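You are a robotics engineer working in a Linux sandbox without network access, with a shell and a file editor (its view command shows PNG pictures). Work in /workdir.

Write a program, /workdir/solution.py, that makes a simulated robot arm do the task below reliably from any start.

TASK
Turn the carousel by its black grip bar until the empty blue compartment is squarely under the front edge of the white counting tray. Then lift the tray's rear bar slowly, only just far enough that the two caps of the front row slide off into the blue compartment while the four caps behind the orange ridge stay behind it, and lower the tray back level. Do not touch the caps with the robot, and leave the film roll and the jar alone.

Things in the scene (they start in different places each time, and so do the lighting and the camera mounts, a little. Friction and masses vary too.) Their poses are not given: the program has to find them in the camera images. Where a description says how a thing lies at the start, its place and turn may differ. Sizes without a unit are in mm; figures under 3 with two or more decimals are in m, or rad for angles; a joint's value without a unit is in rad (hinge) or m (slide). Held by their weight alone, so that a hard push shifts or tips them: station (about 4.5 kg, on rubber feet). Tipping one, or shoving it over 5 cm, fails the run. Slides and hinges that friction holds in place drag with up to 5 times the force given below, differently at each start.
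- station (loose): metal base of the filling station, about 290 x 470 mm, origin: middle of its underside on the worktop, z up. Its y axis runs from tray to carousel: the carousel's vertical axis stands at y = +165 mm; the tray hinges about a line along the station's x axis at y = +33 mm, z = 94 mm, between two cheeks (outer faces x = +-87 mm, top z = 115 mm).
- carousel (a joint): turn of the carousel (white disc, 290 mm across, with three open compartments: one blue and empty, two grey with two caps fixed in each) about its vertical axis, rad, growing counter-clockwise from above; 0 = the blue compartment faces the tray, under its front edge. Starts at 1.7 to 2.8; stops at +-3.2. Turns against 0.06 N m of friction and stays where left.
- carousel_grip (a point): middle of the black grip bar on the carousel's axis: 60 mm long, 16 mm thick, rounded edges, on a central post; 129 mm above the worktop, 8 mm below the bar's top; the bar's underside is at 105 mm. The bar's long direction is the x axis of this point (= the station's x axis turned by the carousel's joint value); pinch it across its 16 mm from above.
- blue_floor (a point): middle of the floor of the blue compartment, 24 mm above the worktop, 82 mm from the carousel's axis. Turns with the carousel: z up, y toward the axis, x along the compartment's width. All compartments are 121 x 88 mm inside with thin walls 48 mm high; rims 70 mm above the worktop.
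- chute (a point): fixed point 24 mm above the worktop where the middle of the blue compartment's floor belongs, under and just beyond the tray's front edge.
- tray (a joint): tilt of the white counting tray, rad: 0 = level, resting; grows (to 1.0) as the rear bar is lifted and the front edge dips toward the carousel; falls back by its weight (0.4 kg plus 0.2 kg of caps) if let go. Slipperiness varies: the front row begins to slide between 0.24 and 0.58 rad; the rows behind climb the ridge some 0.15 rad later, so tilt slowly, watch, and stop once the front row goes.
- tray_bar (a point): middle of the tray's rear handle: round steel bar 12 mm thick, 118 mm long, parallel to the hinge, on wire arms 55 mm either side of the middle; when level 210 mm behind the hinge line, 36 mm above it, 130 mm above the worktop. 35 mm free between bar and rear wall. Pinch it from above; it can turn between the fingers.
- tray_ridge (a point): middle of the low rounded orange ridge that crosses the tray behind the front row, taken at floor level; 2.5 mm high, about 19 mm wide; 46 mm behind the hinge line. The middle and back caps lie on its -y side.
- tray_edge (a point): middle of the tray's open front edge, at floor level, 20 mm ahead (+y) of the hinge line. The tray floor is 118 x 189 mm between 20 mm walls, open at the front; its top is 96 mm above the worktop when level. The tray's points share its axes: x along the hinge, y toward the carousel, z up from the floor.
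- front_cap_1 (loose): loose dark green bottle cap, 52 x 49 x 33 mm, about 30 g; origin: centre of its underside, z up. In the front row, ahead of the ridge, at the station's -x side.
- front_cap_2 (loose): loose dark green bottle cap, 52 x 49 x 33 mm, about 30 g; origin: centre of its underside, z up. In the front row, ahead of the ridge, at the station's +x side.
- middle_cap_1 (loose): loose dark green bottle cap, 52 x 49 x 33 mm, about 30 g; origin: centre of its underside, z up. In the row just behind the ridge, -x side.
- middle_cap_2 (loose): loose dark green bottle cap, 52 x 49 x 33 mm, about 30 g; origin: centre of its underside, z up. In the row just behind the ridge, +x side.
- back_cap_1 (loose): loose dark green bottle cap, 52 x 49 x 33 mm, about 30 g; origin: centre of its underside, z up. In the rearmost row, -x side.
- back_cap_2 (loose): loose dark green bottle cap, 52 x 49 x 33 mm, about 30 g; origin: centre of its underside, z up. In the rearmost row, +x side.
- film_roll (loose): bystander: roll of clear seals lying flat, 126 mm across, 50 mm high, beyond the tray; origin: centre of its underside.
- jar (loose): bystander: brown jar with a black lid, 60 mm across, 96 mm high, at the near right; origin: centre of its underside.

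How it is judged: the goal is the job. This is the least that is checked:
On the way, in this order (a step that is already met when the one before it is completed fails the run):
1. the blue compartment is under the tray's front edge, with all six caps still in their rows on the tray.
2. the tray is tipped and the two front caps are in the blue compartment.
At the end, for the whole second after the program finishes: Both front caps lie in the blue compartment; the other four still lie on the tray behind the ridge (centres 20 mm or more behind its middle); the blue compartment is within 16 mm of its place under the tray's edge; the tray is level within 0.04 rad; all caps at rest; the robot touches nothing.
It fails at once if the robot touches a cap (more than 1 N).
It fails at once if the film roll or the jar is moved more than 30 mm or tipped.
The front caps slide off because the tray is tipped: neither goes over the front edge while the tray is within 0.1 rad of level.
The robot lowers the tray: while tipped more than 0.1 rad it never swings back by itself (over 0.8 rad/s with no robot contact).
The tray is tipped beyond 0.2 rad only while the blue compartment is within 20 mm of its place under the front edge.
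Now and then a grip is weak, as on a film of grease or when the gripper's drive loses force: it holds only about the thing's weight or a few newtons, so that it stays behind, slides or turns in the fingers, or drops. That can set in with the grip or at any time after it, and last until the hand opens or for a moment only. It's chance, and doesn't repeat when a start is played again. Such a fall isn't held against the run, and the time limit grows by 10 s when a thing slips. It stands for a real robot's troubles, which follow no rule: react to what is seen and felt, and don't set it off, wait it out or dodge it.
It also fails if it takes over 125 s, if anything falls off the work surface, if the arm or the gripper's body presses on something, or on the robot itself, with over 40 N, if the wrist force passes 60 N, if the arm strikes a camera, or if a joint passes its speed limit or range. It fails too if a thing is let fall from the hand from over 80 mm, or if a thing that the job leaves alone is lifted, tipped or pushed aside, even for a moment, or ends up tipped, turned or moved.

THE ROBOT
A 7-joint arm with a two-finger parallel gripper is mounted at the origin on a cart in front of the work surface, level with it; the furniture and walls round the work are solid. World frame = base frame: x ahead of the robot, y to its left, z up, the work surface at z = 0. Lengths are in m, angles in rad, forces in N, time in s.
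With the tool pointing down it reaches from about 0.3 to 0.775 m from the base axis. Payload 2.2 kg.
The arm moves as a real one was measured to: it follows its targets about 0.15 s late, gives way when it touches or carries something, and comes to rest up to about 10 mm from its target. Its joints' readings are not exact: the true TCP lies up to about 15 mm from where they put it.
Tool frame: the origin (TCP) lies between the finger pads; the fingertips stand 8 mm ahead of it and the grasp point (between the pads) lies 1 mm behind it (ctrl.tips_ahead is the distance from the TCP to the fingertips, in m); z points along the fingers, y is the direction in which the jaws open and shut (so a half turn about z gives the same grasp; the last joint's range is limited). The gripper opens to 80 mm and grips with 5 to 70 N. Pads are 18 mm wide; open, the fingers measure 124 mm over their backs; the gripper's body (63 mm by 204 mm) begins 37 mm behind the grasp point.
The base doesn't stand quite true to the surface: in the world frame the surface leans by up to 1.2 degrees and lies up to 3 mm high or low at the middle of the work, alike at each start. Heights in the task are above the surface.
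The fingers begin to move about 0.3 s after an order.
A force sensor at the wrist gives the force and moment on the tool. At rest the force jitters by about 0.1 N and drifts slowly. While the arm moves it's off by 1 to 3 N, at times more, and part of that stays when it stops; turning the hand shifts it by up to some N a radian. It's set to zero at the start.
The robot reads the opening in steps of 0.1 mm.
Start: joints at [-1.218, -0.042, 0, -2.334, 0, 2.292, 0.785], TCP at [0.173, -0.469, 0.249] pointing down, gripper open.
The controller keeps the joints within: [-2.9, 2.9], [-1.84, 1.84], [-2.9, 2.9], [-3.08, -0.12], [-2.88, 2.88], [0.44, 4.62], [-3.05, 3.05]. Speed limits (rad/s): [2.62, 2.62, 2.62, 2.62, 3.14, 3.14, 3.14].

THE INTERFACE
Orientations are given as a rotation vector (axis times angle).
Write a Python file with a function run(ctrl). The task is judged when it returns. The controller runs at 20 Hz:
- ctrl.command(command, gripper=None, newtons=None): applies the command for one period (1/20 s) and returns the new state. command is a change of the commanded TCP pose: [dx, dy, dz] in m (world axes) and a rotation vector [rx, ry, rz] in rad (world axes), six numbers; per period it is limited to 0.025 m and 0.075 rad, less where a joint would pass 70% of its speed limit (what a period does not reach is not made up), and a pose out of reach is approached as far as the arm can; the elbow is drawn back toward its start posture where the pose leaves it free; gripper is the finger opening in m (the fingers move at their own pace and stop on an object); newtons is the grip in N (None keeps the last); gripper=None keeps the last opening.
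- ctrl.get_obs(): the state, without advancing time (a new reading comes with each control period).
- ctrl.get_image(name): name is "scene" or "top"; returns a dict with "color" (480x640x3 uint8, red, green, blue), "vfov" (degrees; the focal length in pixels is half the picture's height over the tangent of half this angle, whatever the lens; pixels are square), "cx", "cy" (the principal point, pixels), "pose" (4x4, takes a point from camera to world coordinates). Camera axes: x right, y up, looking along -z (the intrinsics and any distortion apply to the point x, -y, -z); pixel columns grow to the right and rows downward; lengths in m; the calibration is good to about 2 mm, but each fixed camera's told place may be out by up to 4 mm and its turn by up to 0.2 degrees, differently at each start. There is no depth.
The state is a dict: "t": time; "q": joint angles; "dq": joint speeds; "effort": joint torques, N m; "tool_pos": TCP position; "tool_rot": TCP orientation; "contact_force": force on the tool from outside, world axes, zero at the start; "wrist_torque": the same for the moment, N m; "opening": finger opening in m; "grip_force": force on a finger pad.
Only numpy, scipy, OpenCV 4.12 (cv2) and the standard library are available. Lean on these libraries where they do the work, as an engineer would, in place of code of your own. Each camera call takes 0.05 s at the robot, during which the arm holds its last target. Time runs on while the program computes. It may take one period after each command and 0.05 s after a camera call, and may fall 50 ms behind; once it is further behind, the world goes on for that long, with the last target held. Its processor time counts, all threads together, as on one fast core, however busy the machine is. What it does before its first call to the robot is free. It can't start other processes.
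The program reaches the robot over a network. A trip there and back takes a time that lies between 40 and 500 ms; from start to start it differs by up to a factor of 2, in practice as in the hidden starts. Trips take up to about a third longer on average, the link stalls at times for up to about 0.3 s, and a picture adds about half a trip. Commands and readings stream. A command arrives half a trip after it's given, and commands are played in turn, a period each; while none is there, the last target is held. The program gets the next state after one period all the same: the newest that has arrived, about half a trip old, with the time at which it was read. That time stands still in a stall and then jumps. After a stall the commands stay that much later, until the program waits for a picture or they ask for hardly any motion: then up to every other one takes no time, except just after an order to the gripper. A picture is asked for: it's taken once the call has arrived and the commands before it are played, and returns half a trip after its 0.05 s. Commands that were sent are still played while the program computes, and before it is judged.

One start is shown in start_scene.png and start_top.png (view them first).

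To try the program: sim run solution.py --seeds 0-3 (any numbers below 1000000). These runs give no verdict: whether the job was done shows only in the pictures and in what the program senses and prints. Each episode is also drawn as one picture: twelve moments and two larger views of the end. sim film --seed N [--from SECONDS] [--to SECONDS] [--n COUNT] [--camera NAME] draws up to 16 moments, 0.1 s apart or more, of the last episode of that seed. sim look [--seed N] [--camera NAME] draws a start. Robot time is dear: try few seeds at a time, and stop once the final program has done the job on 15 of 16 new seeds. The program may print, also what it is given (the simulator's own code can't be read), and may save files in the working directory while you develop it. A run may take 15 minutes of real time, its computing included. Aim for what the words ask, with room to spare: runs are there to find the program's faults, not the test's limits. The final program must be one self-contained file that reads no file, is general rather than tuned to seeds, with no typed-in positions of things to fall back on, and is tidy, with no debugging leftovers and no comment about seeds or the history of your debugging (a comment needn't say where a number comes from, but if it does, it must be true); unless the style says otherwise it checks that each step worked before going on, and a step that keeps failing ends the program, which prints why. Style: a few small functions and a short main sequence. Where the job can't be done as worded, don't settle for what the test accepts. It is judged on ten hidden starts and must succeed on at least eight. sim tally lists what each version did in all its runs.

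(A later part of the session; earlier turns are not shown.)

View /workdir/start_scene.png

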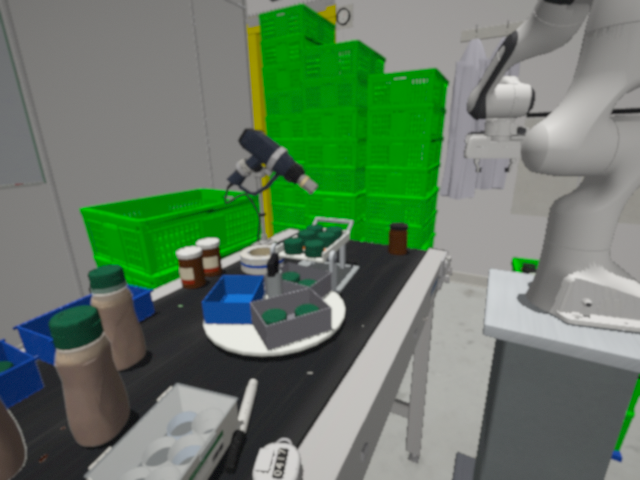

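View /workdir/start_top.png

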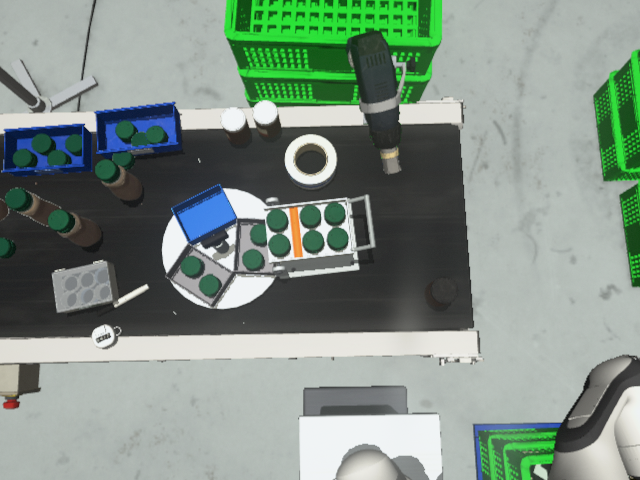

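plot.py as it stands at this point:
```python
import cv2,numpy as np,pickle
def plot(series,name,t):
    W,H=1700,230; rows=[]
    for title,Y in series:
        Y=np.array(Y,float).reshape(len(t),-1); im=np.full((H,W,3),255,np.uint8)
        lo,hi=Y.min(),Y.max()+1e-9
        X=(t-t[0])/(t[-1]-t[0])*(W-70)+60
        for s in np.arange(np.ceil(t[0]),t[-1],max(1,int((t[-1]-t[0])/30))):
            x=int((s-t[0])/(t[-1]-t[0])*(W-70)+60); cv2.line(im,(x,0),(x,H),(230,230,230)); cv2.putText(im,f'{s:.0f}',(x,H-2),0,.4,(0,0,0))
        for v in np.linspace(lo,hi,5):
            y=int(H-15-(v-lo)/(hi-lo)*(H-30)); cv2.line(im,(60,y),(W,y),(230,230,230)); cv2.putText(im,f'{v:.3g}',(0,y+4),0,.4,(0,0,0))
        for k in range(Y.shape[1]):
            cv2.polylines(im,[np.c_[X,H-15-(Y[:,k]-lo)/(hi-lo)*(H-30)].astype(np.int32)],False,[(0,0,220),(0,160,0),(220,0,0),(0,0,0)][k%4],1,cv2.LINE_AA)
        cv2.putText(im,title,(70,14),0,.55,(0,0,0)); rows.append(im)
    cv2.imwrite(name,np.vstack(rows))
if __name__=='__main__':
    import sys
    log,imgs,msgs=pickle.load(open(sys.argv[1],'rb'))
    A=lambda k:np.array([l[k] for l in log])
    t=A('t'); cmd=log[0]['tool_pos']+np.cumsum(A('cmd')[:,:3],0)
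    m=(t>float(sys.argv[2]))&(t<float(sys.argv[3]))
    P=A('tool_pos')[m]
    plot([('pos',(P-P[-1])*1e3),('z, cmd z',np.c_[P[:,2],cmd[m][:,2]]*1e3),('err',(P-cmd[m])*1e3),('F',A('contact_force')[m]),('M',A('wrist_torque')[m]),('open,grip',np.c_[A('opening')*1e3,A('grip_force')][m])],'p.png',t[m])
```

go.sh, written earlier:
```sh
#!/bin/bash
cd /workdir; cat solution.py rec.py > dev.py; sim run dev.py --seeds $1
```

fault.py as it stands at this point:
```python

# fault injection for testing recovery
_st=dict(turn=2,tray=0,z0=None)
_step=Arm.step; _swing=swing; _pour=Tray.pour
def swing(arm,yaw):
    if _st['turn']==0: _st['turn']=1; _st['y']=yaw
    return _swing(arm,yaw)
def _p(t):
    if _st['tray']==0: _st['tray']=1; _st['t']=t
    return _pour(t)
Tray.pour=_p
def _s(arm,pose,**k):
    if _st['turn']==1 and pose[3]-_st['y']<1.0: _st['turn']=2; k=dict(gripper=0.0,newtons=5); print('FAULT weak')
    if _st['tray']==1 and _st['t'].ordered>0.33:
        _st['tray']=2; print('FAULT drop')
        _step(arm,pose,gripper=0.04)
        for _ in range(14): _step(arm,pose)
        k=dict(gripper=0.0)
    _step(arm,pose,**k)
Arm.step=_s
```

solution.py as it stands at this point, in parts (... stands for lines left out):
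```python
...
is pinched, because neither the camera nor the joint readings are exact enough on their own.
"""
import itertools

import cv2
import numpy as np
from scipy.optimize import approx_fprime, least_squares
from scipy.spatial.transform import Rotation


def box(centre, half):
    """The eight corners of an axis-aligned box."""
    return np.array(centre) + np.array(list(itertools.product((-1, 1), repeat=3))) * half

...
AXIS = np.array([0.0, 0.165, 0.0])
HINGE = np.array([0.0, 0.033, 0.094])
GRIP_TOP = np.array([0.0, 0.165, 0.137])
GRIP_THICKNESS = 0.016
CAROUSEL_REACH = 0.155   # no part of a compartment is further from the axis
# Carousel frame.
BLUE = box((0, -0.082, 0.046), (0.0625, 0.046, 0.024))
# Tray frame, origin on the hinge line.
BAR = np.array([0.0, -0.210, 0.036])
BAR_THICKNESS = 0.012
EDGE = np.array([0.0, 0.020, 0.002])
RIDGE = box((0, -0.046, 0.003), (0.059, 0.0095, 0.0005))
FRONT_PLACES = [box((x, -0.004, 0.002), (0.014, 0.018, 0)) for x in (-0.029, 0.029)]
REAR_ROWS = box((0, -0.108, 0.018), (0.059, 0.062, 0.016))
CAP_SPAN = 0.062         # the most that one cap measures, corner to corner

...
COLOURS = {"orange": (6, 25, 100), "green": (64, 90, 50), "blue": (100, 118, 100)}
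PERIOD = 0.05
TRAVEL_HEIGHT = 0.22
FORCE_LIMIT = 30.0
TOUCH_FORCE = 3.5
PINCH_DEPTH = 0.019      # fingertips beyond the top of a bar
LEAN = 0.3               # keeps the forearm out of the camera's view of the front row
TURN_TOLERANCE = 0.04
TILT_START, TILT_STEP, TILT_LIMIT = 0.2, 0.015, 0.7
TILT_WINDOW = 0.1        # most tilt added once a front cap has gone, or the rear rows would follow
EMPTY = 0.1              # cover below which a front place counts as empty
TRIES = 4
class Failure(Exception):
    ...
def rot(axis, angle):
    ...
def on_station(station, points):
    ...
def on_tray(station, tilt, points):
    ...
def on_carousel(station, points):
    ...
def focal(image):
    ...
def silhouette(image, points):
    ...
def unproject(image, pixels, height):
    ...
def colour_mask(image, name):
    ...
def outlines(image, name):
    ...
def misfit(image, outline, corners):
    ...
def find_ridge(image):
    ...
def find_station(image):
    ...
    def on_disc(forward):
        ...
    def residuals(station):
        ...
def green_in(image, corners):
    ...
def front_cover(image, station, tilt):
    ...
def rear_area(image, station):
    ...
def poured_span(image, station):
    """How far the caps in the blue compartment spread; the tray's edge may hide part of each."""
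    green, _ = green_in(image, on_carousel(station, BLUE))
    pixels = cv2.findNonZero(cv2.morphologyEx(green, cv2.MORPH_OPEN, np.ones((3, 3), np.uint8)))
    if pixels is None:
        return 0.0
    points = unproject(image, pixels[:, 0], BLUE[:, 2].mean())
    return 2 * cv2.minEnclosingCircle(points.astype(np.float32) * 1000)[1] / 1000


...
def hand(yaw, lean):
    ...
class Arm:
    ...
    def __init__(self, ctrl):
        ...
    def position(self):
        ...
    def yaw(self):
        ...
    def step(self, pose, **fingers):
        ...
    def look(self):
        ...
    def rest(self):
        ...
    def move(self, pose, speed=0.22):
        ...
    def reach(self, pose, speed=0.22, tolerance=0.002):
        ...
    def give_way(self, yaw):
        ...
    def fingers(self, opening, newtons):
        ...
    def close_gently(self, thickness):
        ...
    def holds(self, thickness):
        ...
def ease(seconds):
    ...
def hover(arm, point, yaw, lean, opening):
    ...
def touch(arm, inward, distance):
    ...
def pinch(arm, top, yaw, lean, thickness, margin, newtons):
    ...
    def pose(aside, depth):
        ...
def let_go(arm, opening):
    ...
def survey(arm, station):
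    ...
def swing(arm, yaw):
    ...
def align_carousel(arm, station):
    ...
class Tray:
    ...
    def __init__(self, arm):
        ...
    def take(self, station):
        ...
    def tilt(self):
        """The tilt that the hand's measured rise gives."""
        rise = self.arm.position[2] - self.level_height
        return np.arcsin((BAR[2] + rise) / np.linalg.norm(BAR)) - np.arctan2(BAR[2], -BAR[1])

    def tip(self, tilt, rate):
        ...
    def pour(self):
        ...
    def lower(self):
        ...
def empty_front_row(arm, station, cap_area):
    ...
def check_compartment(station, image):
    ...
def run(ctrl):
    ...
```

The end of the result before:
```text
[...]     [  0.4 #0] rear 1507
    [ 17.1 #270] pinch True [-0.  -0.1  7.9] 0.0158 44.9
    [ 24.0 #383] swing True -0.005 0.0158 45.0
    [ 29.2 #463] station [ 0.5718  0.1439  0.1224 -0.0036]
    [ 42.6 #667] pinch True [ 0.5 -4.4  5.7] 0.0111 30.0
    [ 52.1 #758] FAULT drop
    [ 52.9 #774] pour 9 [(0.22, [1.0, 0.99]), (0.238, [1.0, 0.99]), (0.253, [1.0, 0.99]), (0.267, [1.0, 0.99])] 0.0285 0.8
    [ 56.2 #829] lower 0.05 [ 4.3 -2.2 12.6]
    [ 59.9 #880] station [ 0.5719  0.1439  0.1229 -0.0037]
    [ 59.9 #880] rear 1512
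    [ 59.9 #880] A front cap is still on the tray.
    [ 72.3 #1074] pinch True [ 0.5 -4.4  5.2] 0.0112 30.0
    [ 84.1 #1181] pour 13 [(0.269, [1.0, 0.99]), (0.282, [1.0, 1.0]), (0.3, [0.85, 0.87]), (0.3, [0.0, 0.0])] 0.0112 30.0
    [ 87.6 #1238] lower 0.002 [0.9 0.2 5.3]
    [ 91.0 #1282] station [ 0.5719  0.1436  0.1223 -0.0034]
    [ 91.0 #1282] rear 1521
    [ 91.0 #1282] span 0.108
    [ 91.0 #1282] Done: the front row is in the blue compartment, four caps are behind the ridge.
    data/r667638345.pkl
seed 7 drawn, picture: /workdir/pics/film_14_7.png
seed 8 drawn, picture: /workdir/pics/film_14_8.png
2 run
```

```bash
cd /workdir; sim film --seed 8 --from 26 --to 60 --n 12 --camera scene; python3 - <<'E'
import pickle,cv2,numpy as np
log,imgs,msgs=pickle.load(open('data/r667638345.pkl','rb'))
a=cv2.resize(imgs[0][3]['color'][20:280,200:500,::-1],None,fx=3,fy=3,interpolation=cv2.INTER_CUBIC)
b=cv2.resize(imgs[-1][3]['color'][20:280,200:500,::-1],None,fx=3,fy=3,interpolation=cv2.INTER_CUBIC)
d=pickle.load(open('data/s1799215049069694584.pkl','rb'))
c=cv2.resize(d['top']['color'][20:280,200:500,::-1],None,fx=3,fy=3,interpolation=cv2.INTER_CUBIC)
e=cv2.resize(d['scene']['color'][110:240,200:350,::-1],None,fx=6,fy=6,interpolation=cv2.INTER_CUBIC)
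cv2.imwrite('t.png',np.vstack([np.hstack([a,b]),np.hstack([c,e])]))
E
python3 plot.py data/r667638345.pkl 22 64; ls -t pics | head -2
```

View /workdir/t.png

View /workdir/p.png

View /workdir/pics/film_14_8.png

```text
picture: /workdir/pics/part_0_8.png
part_0_8.png
film_14_8.png
```

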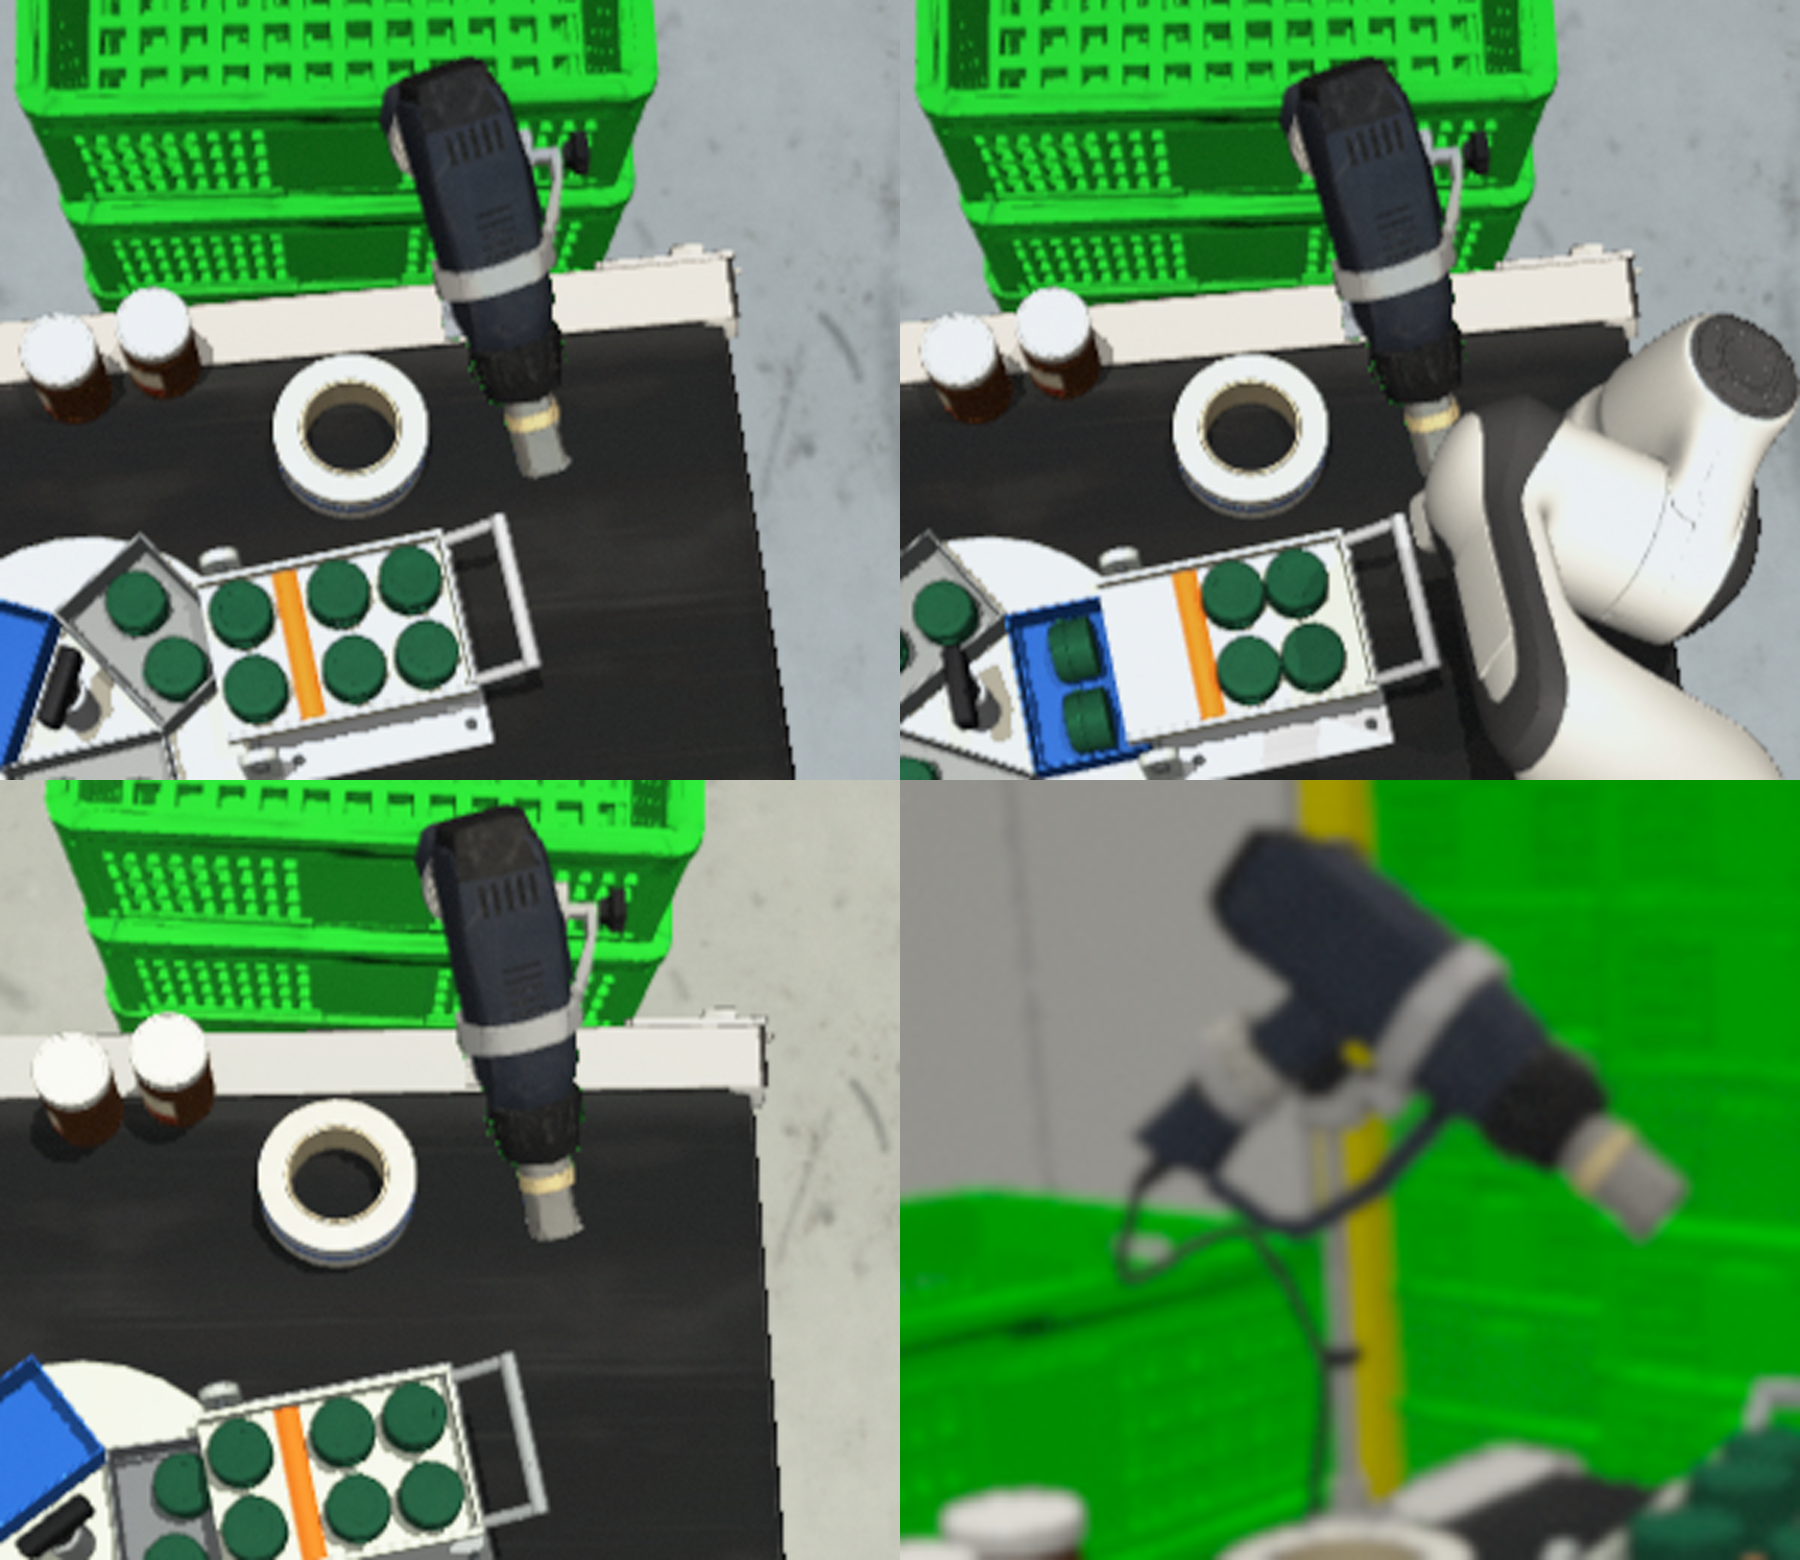

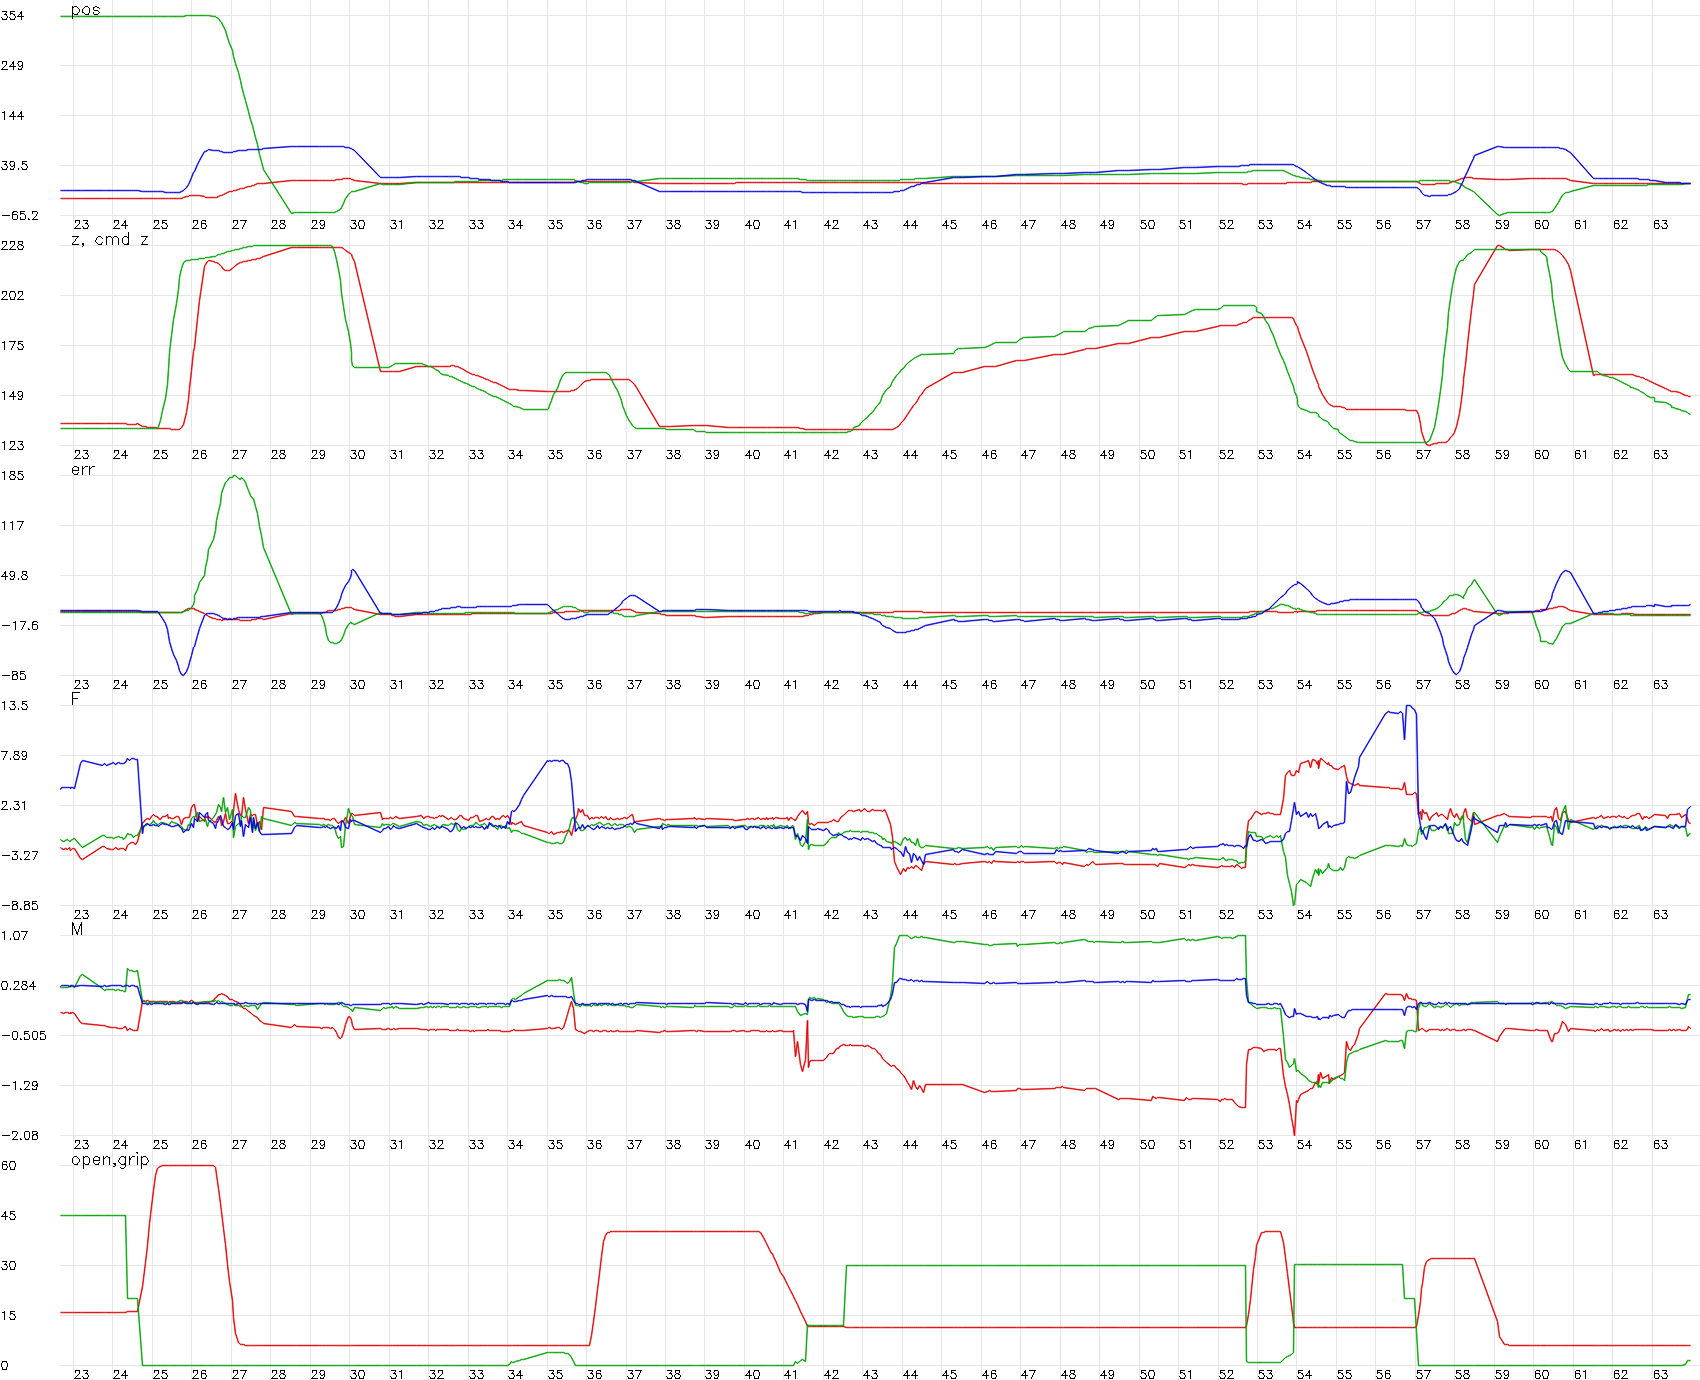

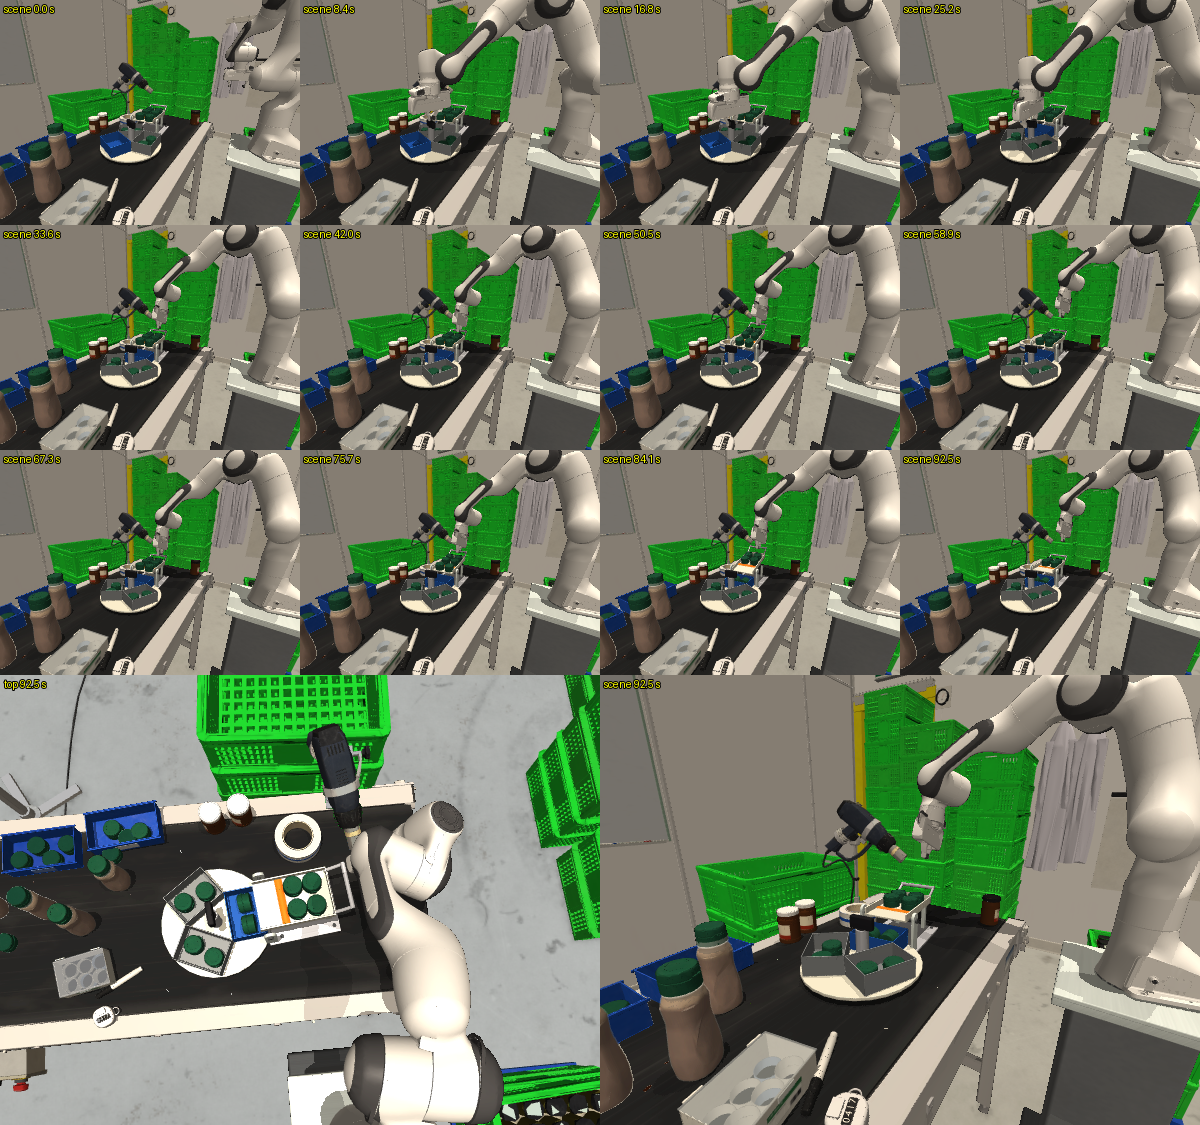

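```bash
cd /workdir; python3 - <<'E'
s=open('solution.py').read()
def sub(a,b):
    global s
    assert a in s,a
    s=s.replace(a,b)
sub("BAR = np.array([0.0, -0.210, 0.036])\n","BAR = np.array([-0.018, -0.210, 0.036])  # pinched off centre, away from the heat gun beyond the tray\n")
sub("np.linalg.norm(BAR))","np.linalg.norm(BAR[1:]))")
sub('''    points = unproject(image, pixels[:, 0], BLUE[:, 2].mean())
    return 2 * cv2.minEnclosingCircle(points.astype(np.float32) * 1000)[1] / 1000
''','''    return pdist(unproject(image, cv2.convexHull(pixels)[:, 0], BLUE[:, 2].mean())).max()
''')
sub("from scipy.spatial.transform","from scipy.spatial.distance import pdist\nfrom scipy.spatial.transform")
open('solution.py','w').write(s)
f=open('fault.py').read()
f=f.replace("gripper=0.04","gripper=0.075").replace("range(14)","range(20)").replace("ordered>0.33","ordered>0.42")
open('fault.py','w').write(f)
E
./go.sh 3 fault.py; ls -t pics | head -1
```

```text
seed 3: ran (91.17 s, 0.12 s of it while the program computed)
  peaks (forces smoothed over 0.04 s; joint_speed as a share of its limit): {'wrist_N': 12.04, 'joint_speed': 0.3}
  printed:
    [  0.2 #0] station [0.4807 0.0899 0.033  1.8086]
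    [  0.2 #0] rear 1487
    [ 14.7 #248] pinch True [3.8 1.1 6.2] 0.0159 44.8
    [ 19.9 #333] swing True -0.005 0.0158 45.0
    [ 24.7 #413] station [ 0.4805  0.0896  0.0403 -0.0122]
    [ 36.0 #599] pinch True [ 3.9 -0.9  3.7] 0.0112 30.0
    [ 48.1 #726] FAULT drop
    [ 49.1 #748] pour 15 [(0.307, [1.0, 1.0]), (0.323, [1.0, 1.0]), (0.341, [1.0, 1.0]), (0.355, [1.0, 1.0])] 0.0618 0.0
    [ 50.4 #772] The tray's bar slipped out of the fingers.
    [ 50.4 #772] lower 0.28 [-0.5 -0.  -0.1]
    [ 53.5 #816] station [ 0.4805  0.0896  0.0397 -0.0126]
    [ 53.5 #816] rear 1492
    [ 53.5 #816] A front cap is still on the tray.
    [ 65.3 #1004] pinch True [ 3.9 -0.9  3.5] 0.0112 30.0
    [ 81.7 #1176] pour 21 [(0.479, [1.0, 1.0]), (0.492, [1.0, 1.0]), (0.511, [1.0, 1.0]), (0.523, [0.0, 0.0])] 0.0112 30.0
    [ 86.3 #1257] lower 0.003 [-0.4  0.5  5.9]
    [ 89.6 #1306] station [ 0.4806  0.0895  0.0375 -0.009 ]
    [ 89.6 #1306] rear 1506
    [ 89.6 #1306] span 0.095
    [ 89.6 #1306] Done: the front row is in the blue compartment, four caps are behind the ridge.
    data/r117450847.pkl
seed 3 drawn, picture: /workdir/pics/film_15_3.png
1 run
film_15_3.png
```

View /workdir/pics/film_15_3.png

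```bash
cd /workdir; cat solution.py; awk 'length>118' solution.py
```

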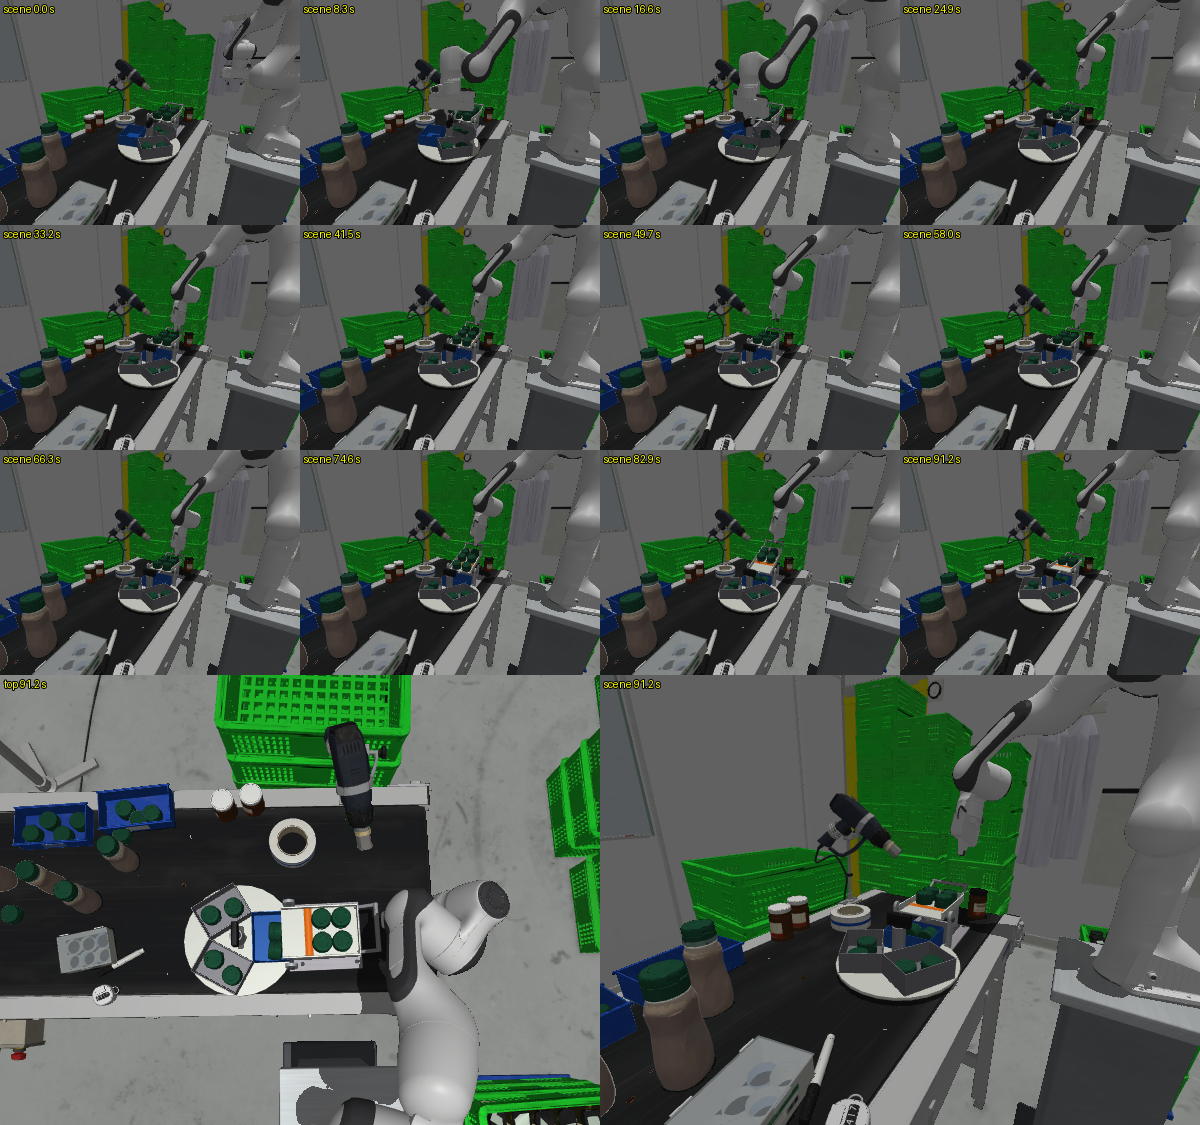

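```text
"""Turn the blue compartment under the counting tray, then tip the tray's front row into it.

The top camera finds the station and watches the caps. Each bar is located by touch before it
is pinched, because neither the camera nor the joint readings are exact enough on their own.
"""
import itertools

import cv2
import numpy as np
from scipy.optimize import approx_fprime, least_squares
from scipy.spatial.distance import pdist
from scipy.spatial.transform import Rotation


def box(centre, half):
    """The eight corners of an axis-aligned box."""
    return np.array(centre) + np.array(list(itertools.product((-1, 1), repeat=3))) * half


# Station frame.
AXIS = np.array([0.0, 0.165, 0.0])
HINGE = np.array([0.0, 0.033, 0.094])
GRIP_TOP = np.array([0.0, 0.165, 0.137])
GRIP_THICKNESS = 0.016
CAROUSEL_REACH = 0.155   # no part of a compartment is further from the axis
# Carousel frame.
BLUE = box((0, -0.082, 0.046), (0.0625, 0.046, 0.024))
# Tray frame, origin on the hinge line.
BAR = np.array([-0.018, -0.210, 0.036])  # pinched off centre, away from the heat gun beyond the tray
BAR_THICKNESS = 0.012
EDGE = np.array([0.0, 0.020, 0.002])
RIDGE = box((0, -0.046, 0.003), (0.059, 0.0095, 0.0005))
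FRONT_PLACES = [box((x, -0.004, 0.002), (0.014, 0.018, 0)) for x in (-0.029, 0.029)]
REAR_ROWS = box((0, -0.108, 0.018), (0.059, 0.062, 0.016))
CAP_SPAN = 0.062         # the most that one cap measures, corner to corner

# Lowest hue, highest hue and least saturation, on OpenCV's scales.
COLOURS = {"orange": (6, 25, 100), "green": (64, 90, 50), "blue": (100, 118, 100)}

PERIOD = 0.05
TRAVEL_HEIGHT = 0.22
FORCE_LIMIT = 30.0
TOUCH_FORCE = 3.5
PINCH_DEPTH = 0.019      # fingertips beyond the top of a bar
LEAN = 0.3               # keeps the forearm out of the camera's view of the front row
TURN_TOLERANCE = 0.04
TILT_START, TILT_STEP, TILT_LIMIT = 0.2, 0.015, 0.7
TILT_WINDOW = 0.1        # most tilt added once a front cap has gone, or the rear rows would follow
EMPTY = 0.1              # cover below which a front place counts as empty
TRIES = 4


class Failure(Exception):
    """A step that cannot be completed."""


# ---------------------------------------------------------------- geometry and vision

def rot(axis, angle):
    return Rotation.from_euler(axis, angle)


def on_station(station, points):
    """World position of station points; station is (x, y, yaw, carousel turn)."""
    return rot("z", station[2]).apply(points) + (station[0], station[1], 0)


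def on_tray(station, tilt, points):
    return on_station(station, HINGE + rot("x", -tilt).apply(points))


def on_carousel(station, points):
    return on_station(station, AXIS + rot("z", station[3]).apply(points))


def focal(image):
    return image["color"].shape[0] / 2 / np.tan(np.radians(image["vfov"]) / 2)


def silhouette(image, points):
    """Convex outline, in pixels, of world points."""
    local = (points - image["pose"][:3, 3]) @ image["pose"][:3, :3]
    pixels = local[:, :2] / local[:, 2:] * (-1, 1) * focal(image) + (image["cx"], image["cy"])
    return cv2.convexHull(pixels.astype(np.float32))


def unproject(image, pixels, height):
    """World x, y at which the pixels' rays meet a level plane."""
    xy = (pixels - (image["cx"], image["cy"])) / focal(image) * (1, -1)
    rays = np.c_[xy, -np.ones(len(xy))] @ image["pose"][:3, :3].T
    eye = image["pose"][:3, 3]
    return (eye + rays * (height - eye[2]) / rays[:, 2:])[:, :2]


def colour_mask(image, name):
    low, high, saturation = COLOURS[name]
    return cv2.inRange(cv2.cvtColor(image["color"], cv2.COLOR_RGB2HSV), (low, saturation, 25), (high, 255, 255))


def outlines(image, name):
    """Pixel outline of every sizeable patch of a colour."""
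    contours, _ = cv2.findContours(colour_mask(image, name), cv2.RETR_EXTERNAL, cv2.CHAIN_APPROX_NONE)
    found = [c[:, 0].astype(float) for c in contours if cv2.contourArea(c) > 120]
    if not found:
        raise Failure(f"nothing {name} is in view")
    return found


def misfit(image, outline, corners):
    """Pixel distances from a patch's outline to the silhouette of a model part."""
    hull = silhouette(image, corners)
    return np.array([cv2.pointPolygonTest(hull, tuple(p), True) for p in outline]) - 0.5


def find_ridge(image):
    """Outline, world x, y and crosswise direction of the orange patch that is most like the ridge."""
    height, size = HINGE[2] + RIDGE[:, 2].mean(), np.sort(np.ptp(RIDGE, axis=0)[:2])
    patches = [(o, cv2.minAreaRect(unproject(image, o, height).astype(np.float32)))
               for o in outlines(image, "orange")]
    outline, (middle, sides, degrees) = min(patches, key=lambda p: np.abs(np.sort(p[1][1]) - size).sum())
    angle = np.radians(degrees) + (np.pi / 2 if sides[0] > sides[1] else 0)
    return outline, np.array(middle), np.array([np.cos(angle), np.sin(angle)])


def find_station(image):
    """Fit (x, y, yaw, carousel turn) to the orange ridge and the blue compartment; tray level."""
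    ridge, ridge_xy, crosswise = find_ridge(image)
    ridge_y = HINGE[1] + RIDGE[:, 1].mean()
    blue = np.vstack(outlines(image, "blue"))
    blue_xy = unproject(image, blue, BLUE[:, 2].max())

    def on_disc(forward):
        return np.linalg.norm(blue_xy - ridge_xy - forward * (AXIS[1] - ridge_y), axis=1) < CAROUSEL_REACH

    forward = max((crosswise, -crosswise), key=lambda f: on_disc(f).sum())
    origin, yaw = ridge_xy - forward * ridge_y, np.arctan2(-forward[0], forward[1])
    clear_of_tray = (blue_xy - origin) @ forward > HINGE[1] + EDGE[1] + 0.012
    keep = on_disc(forward) & clear_of_tray
    if keep.sum() < 50:
        raise Failure("the blue compartment is not in view")
    spoke = rot("z", -yaw).apply([*(blue_xy[keep].mean(axis=0) - origin), 0]) - AXIS

    def residuals(station):
        return np.r_[misfit(image, ridge, on_tray(station, 0, RIDGE)),
                     misfit(image, blue[keep], on_carousel(station, BLUE))]

    fit = least_squares(residuals, [*origin, yaw, np.arctan2(spoke[0], -spoke[1])],
                        jac=lambda station: approx_fprime(station, residuals, 2e-4),
                        loss="cauchy", x_scale=(1, 1, 10, 10), max_nfev=40)
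    if np.median(np.abs(fit.fun)) > 1.5:
        raise Failure("the station does not match the picture")
    return fit.x


def green_in(image, corners):
    """Mask of the cap-coloured pixels in a part's silhouette, and the silhouette's area."""
    region = np.zeros(image["color"].shape[:2], np.uint8)
    cv2.fillConvexPoly(region, np.round(silhouette(image, corners)).astype(np.int32), 1)
    return region & colour_mask(image, "green"), region.sum()


def front_cover(image, station, tilt):
    """How much of each of the two front places is covered by a cap, 0 to 1."""
    places = [green_in(image, on_tray(station, tilt, place)) for place in FRONT_PLACES]
    return np.array([green.sum() / area for green, area in places])


def rear_area(image, station):
    """Pixels of cap behind the ridge of the level tray."""
    return green_in(image, on_tray(station, 0, REAR_ROWS))[0].sum()


def poured_span(image, station):
    """How far the caps in the blue compartment spread; the tray's edge may hide part of each."""
    green, _ = green_in(image, on_carousel(station, BLUE))
    pixels = cv2.findNonZero(cv2.morphologyEx(green, cv2.MORPH_OPEN, np.ones((3, 3), np.uint8)))
    if pixels is None:
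        return 0.0
    return pdist(unproject(image, cv2.convexHull(pixels)[:, 0], BLUE[:, 2].mean())).max()


# ---------------------------------------------------------------- arm

def hand(yaw, lean):
    """Tool orientation: pointing down, turned by yaw, leaning about its x axis."""
    return rot("z", yaw) * rot("x", np.pi + lean)


class Arm:
    """Streams poses (x, y, z, yaw, lean) to the controller and keeps the latest reading."""

    def __init__(self, ctrl):
        self.ctrl = ctrl
        self.obs = ctrl.get_obs()
        x_axis = Rotation.from_rotvec(self.obs["tool_rot"]).apply([1, 0, 0])
        self.target = np.array([*self.position, np.arctan2(x_axis[1], x_axis[0]), 0.0])
        self.offset = np.zeros(3)  # arm's reading minus camera's estimate, learnt by touch
        self.overloads = 0         # readings in a row above the force limit

    @property
    def position(self):
        return np.array(self.obs["tool_pos"])

    @property
    def yaw(self):
        lag = Rotation.from_rotvec(self.obs["tool_rot"]) * hand(*self.target[3:]).inv()
        return self.target[3] + lag.as_rotvec()[2]

    def step(self, pose, **fingers):
        turn = hand(*pose[3:]) * hand(*self.target[3:]).inv()
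        self.obs = self.ctrl.command(np.r_[pose[:3] - self.target[:3], turn.as_rotvec()], **fingers)
        self.target = np.array(pose)
        self.overloads = self.overloads + 1 if np.linalg.norm(self.obs["contact_force"]) > FORCE_LIMIT else 0
        if self.overloads > 2:
            raise Failure("the hand met an unexpected force")

    def look(self):
        """A top picture, taken after all commands so far have been played."""
        image = self.ctrl.get_image("top")
        self.obs = self.ctrl.get_obs()
        return image

    def rest(self):
        """Wait until the commands have been played and the arm stands still."""
        self.look()
        for _ in range(30):
            self.step(self.target)
            if np.abs(self.obs["dq"]).max() < 0.01:
                break

    def move(self, pose, speed=0.22):
        start, change = self.target, pose - self.target
        seconds = max(np.linalg.norm(change[:3]) / speed, np.abs(change[3:]).max() / 0.9, 0.3)
        for share in ease(seconds):
            self.step(start + share * change)

    def reach(self, pose, speed=0.22, tolerance=0.002):
        """Move, then take out the error that joint friction leaves."""
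        self.move(pose, speed)
        self.rest()
        for _ in range(2):
            error = pose[:3] - self.position
            if np.linalg.norm(error) < tolerance:
                break
            self.move(self.target + np.r_[error, 0, 0], speed)
            self.rest()

    def give_way(self, yaw):
        """One period at the given yaw, letting the target drift to where the held bar keeps the hand."""
        xy = self.target[:2] + 0.15 * (self.position - self.target[:3])[:2]
        self.step(np.r_[xy, self.target[2], yaw, self.target[4]])

    def fingers(self, opening, newtons):
        """Order an opening and wait until the fingers reach it or press on something."""
        self.step(self.target, gripper=opening, newtons=newtons)
        for _ in range(50):
            self.step(self.target)
            pressing = opening < self.obs["opening"] and self.obs["grip_force"] > 0.8 * newtons
            if pressing or abs(self.obs["opening"] - opening) < 0.002:
                break

    def close_gently(self, thickness):
        """Close slowly and lightly, so that an off-centre finger does not knock the bar."""
        for opening in np.arange(self.obs["opening"], thickness, -0.0012):
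            self.step(self.target, gripper=opening, newtons=12)
        self.fingers(0.0, 12)

    def holds(self, thickness):
        return abs(self.obs["opening"] - thickness) < 0.002 and self.obs["grip_force"] > 15


def ease(seconds):
    """Shares of a motion, one per period, that start and stop smoothly."""
    u = np.linspace(0, 1, int(np.ceil(seconds / PERIOD)) + 1)[1:]
    return u * u * (3 - 2 * u)


def hover(arm, point, yaw, lean, opening):
    """Go to travel height over a point, setting the fingers on the way."""
    arm.step(arm.target, gripper=opening, newtons=20)
    inward = hand(yaw, lean).apply([0, 0, 1])
    arm.move(np.r_[point + arm.offset + inward * (TRAVEL_HEIGHT - point[2]) / inward[2], yaw, lean])


def touch(arm, inward, distance):
    """Creep along a direction until the fingertips rest on something; says whether they did."""
    free = np.array(arm.obs["contact_force"])
    for _ in range(int(distance / 0.0005)):
        arm.step(arm.target + np.r_[0.0005 * inward, 0, 0])
        if (free - arm.obs["contact_force"]) @ inward > TOUCH_FORCE:
            arm.rest()
            if (free - arm.obs["contact_force"]) @ inward > TOUCH_FORCE:
                return True
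    return False


def pinch(arm, top, yaw, lean, thickness, margin, newtons):
    """Feel for the top of a bar, known to within margin, and pinch it; says whether that worked."""
    _, across, inward = hand(yaw, lean).as_matrix().T
    expected = top + arm.offset - arm.ctrl.tips_ahead * inward

    def pose(aside, depth):
        return np.r_[expected + aside * across + depth * inward, yaw, lean]

    hover(arm, top, yaw, lean, thickness / 2)
    for aside in (0.0, thickness, -thickness):
        arm.reach(pose(aside, -margin), 0.1, 0.004)
        if touch(arm, inward, 2 * margin + 0.008):
            break
        arm.move(pose(aside, -margin), 0.1)
    else:
        return False
    depth = inward @ (arm.position - expected)
    arm.move(pose(aside, min(depth, 0.0) - 0.01), 0.05)
    arm.fingers(thickness + 0.028, 20)
    arm.reach(pose(aside, depth + PINCH_DEPTH), 0.04)
    arm.close_gently(thickness)
    for _ in range(10):
        arm.give_way(yaw)
    arm.fingers(0.0, newtons)
    if not arm.holds(thickness):
        return False
    centre = across @ (arm.position - expected)
    touched_top = abs(centre - aside) < thickness / 2 + 0.005  # and not the bar's flank
    arm.offset += centre * across + (depth * inward if touched_top else 0)
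    return touched_top


def let_go(arm, opening):
    """Open the fingers and draw the hand back to travel height."""
    arm.fingers(opening, 20)
    inward = hand(*arm.target[3:]).apply([0, 0, 1])
    rise = max(TRAVEL_HEIGHT - arm.target[2], 0.0)
    arm.move(arm.target + np.r_[inward * rise / inward[2], 0, 0], 0.12)


# ---------------------------------------------------------------- the job

def survey(arm, station):
    """Park the hand behind the tray, where the arm hides nothing, and find the station afresh."""
    hover(arm, on_tray(station, 0, BAR - (0, 0.04, 0)), station[2], LEAN, BAR_THICKNESS / 2)
    arm.rest()
    image = arm.look()
    return find_station(image), image


def swing(arm, yaw):
    """Turn the pinched grip bar to a yaw; says whether the grip lasted."""
    for _ in range(3):
        start, change = arm.target[3], yaw - arm.yaw
        if abs(change) < 0.006:
            break
        for share in ease(0.4 + abs(change) / 0.6):
            arm.give_way(start + share * change)
            if not arm.holds(GRIP_THICKNESS):
                return False
        arm.rest()
    return arm.holds(GRIP_THICKNESS)


def align_carousel(arm, station):
    """Bring the blue compartment under the tray's edge and return the station as then seen."""
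    yaw_error, margin = 0.0, 0.024
    for _ in range(TRIES):
        top, yaw = on_station(station, GRIP_TOP), station[2] - yaw_error
        turned = False
        if pinch(arm, top, yaw + station[3], 0.0, GRIP_THICKNESS, margin, 45):
            turned, margin = swing(arm, yaw), 0.01
        if turned:  # the jaws now measure the arm's offset in the direction that matters at the tray's bar
            forward = rot("z", station[2]).apply([0, 1, 0])
            arm.offset += forward * (forward @ (arm.position - top - arm.offset))
        let_go(arm, 0.06)
        station, _ = survey(arm, station)
        if abs(station[3]) < TURN_TOLERANCE:
            return station
        if turned and abs(station[3]) < 0.1:
            yaw_error += station[3]
        print(f"The carousel is still {station[3]:.2f} rad off.")
    raise Failure("the blue compartment could not be brought under the tray")


class Tray:
    """Moves the hand on the arc of the tray's bar, and remembers how far tipping may go."""

    def __init__(self, arm):
        self.arm = arm
        self.first_look = TILT_START  # no cap slides below this tilt
        self.limit = TILT_LIMIT
        self.station = self.level_target = self.level_height = None
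        self.ordered = 0.0

    def take(self, station):
        """Pinch the bar of the level tray; says whether that worked."""
        top = on_tray(station, 0, BAR) - hand(station[2], LEAN).apply([0, 0, BAR_THICKNESS / 2])
        held = pinch(self.arm, top, station[2], LEAN, BAR_THICKNESS, 0.013, 30)
        self.station, self.ordered = station, 0.0
        self.level_target, self.level_height = self.arm.target, self.arm.position[2]
        return held

    @property
    def tilt(self):
        """The tilt that the hand's measured rise gives."""
        rise = self.arm.position[2] - self.level_height
        return np.arcsin((BAR[2] + rise) / np.linalg.norm(BAR[1:])) - np.arctan2(BAR[2], -BAR[1])

    def tip(self, tilt, rate):
        """Go to a tilt. Stops, with False, if the bar is lost, or on the way up if the grip weakens."""
        start = self.ordered
        for share in ease(max(abs(tilt - start) / rate, 0.25)):
            self.ordered = start + share * (tilt - start)
            shift = on_tray(self.station, self.ordered, BAR) - on_tray(self.station, 0, BAR)
            self.arm.step(self.level_target + np.r_[shift, 0, 0])
            lost = self.arm.obs["opening"] < BAR_THICKNESS / 2
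            if lost or (tilt > start and not self.arm.holds(BAR_THICKNESS)):
                return False
        return True

    def pour(self):
        """Rise in small steps, pausing while a cap slides, until the front row has gone."""
        held, before = self.tip(self.first_look, 0.1), np.zeros(2)
        while held and self.tilt < self.limit and self.ordered < self.limit + 0.15:
            image = self.arm.look()
            cover = front_cover(image, self.station, self.tilt)
            if cover.max() < EMPTY or not self.arm.holds(BAR_THICKNESS):
                break
            if cover.min() < EMPTY < before.min():
                self.limit = min(self.limit, self.tilt + TILT_WINDOW)
            self.first_look = max(self.first_look, self.tilt - 0.06)
            sliding, before = (before - cover).max() > 0.08, cover
            held = self.tip(self.ordered + (0 if sliding else TILT_STEP), 0.06)

    def lower(self):
        """Set the tray down, slowly at the last and aiming a little low, as the arm falls short."""
        if self.tip(min(self.ordered, 0.05), 0.2) and self.tip(-0.025, 0.06):
            self.arm.rest()
        else:
            print("The tray's bar slipped out of the fingers.")


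def empty_front_row(arm, station, cap_area):
    """Tip the front row into the blue compartment, lower the tray and return the last view."""
    tray = Tray(arm)
    for _ in range(TRIES):
        if tray.take(station):
            tray.pour()
            tray.lower()
        let_go(arm, BAR_THICKNESS + 0.02)
        station, image = survey(arm, station)
        if rear_area(image, station) < 3.4 * cap_area:
            raise Failure("fewer than four caps are left behind the ridge")
        if front_cover(image, station, 0).max() < EMPTY:
            return station, image
        print("A front cap is still on the tray.")
        if abs(station[3]) > TURN_TOLERANCE:
            station = align_carousel(arm, station)
    raise Failure("the front row could not be tipped off the tray")


def check_compartment(station, image):
    if abs(station[3]) > 0.1:
        raise Failure("the blue compartment has turned away from the tray's edge")
    if poured_span(image, station) < 1.1 * CAP_SPAN:
        raise Failure("two caps cannot be seen in the blue compartment")


def run(ctrl):
    arm = Arm(ctrl)
    try:
        image = arm.look()
        station = find_station(image)
        cap_area = rear_area(image, station) / 4
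        station = align_carousel(arm, station)
        station, image = empty_front_row(arm, station, cap_area)
        check_compartment(station, image)
        print("Done: the front row is in the blue compartment, four caps are behind the ridge.")
    except Failure as failure:
        print(f"Stopped: {failure}.")
```

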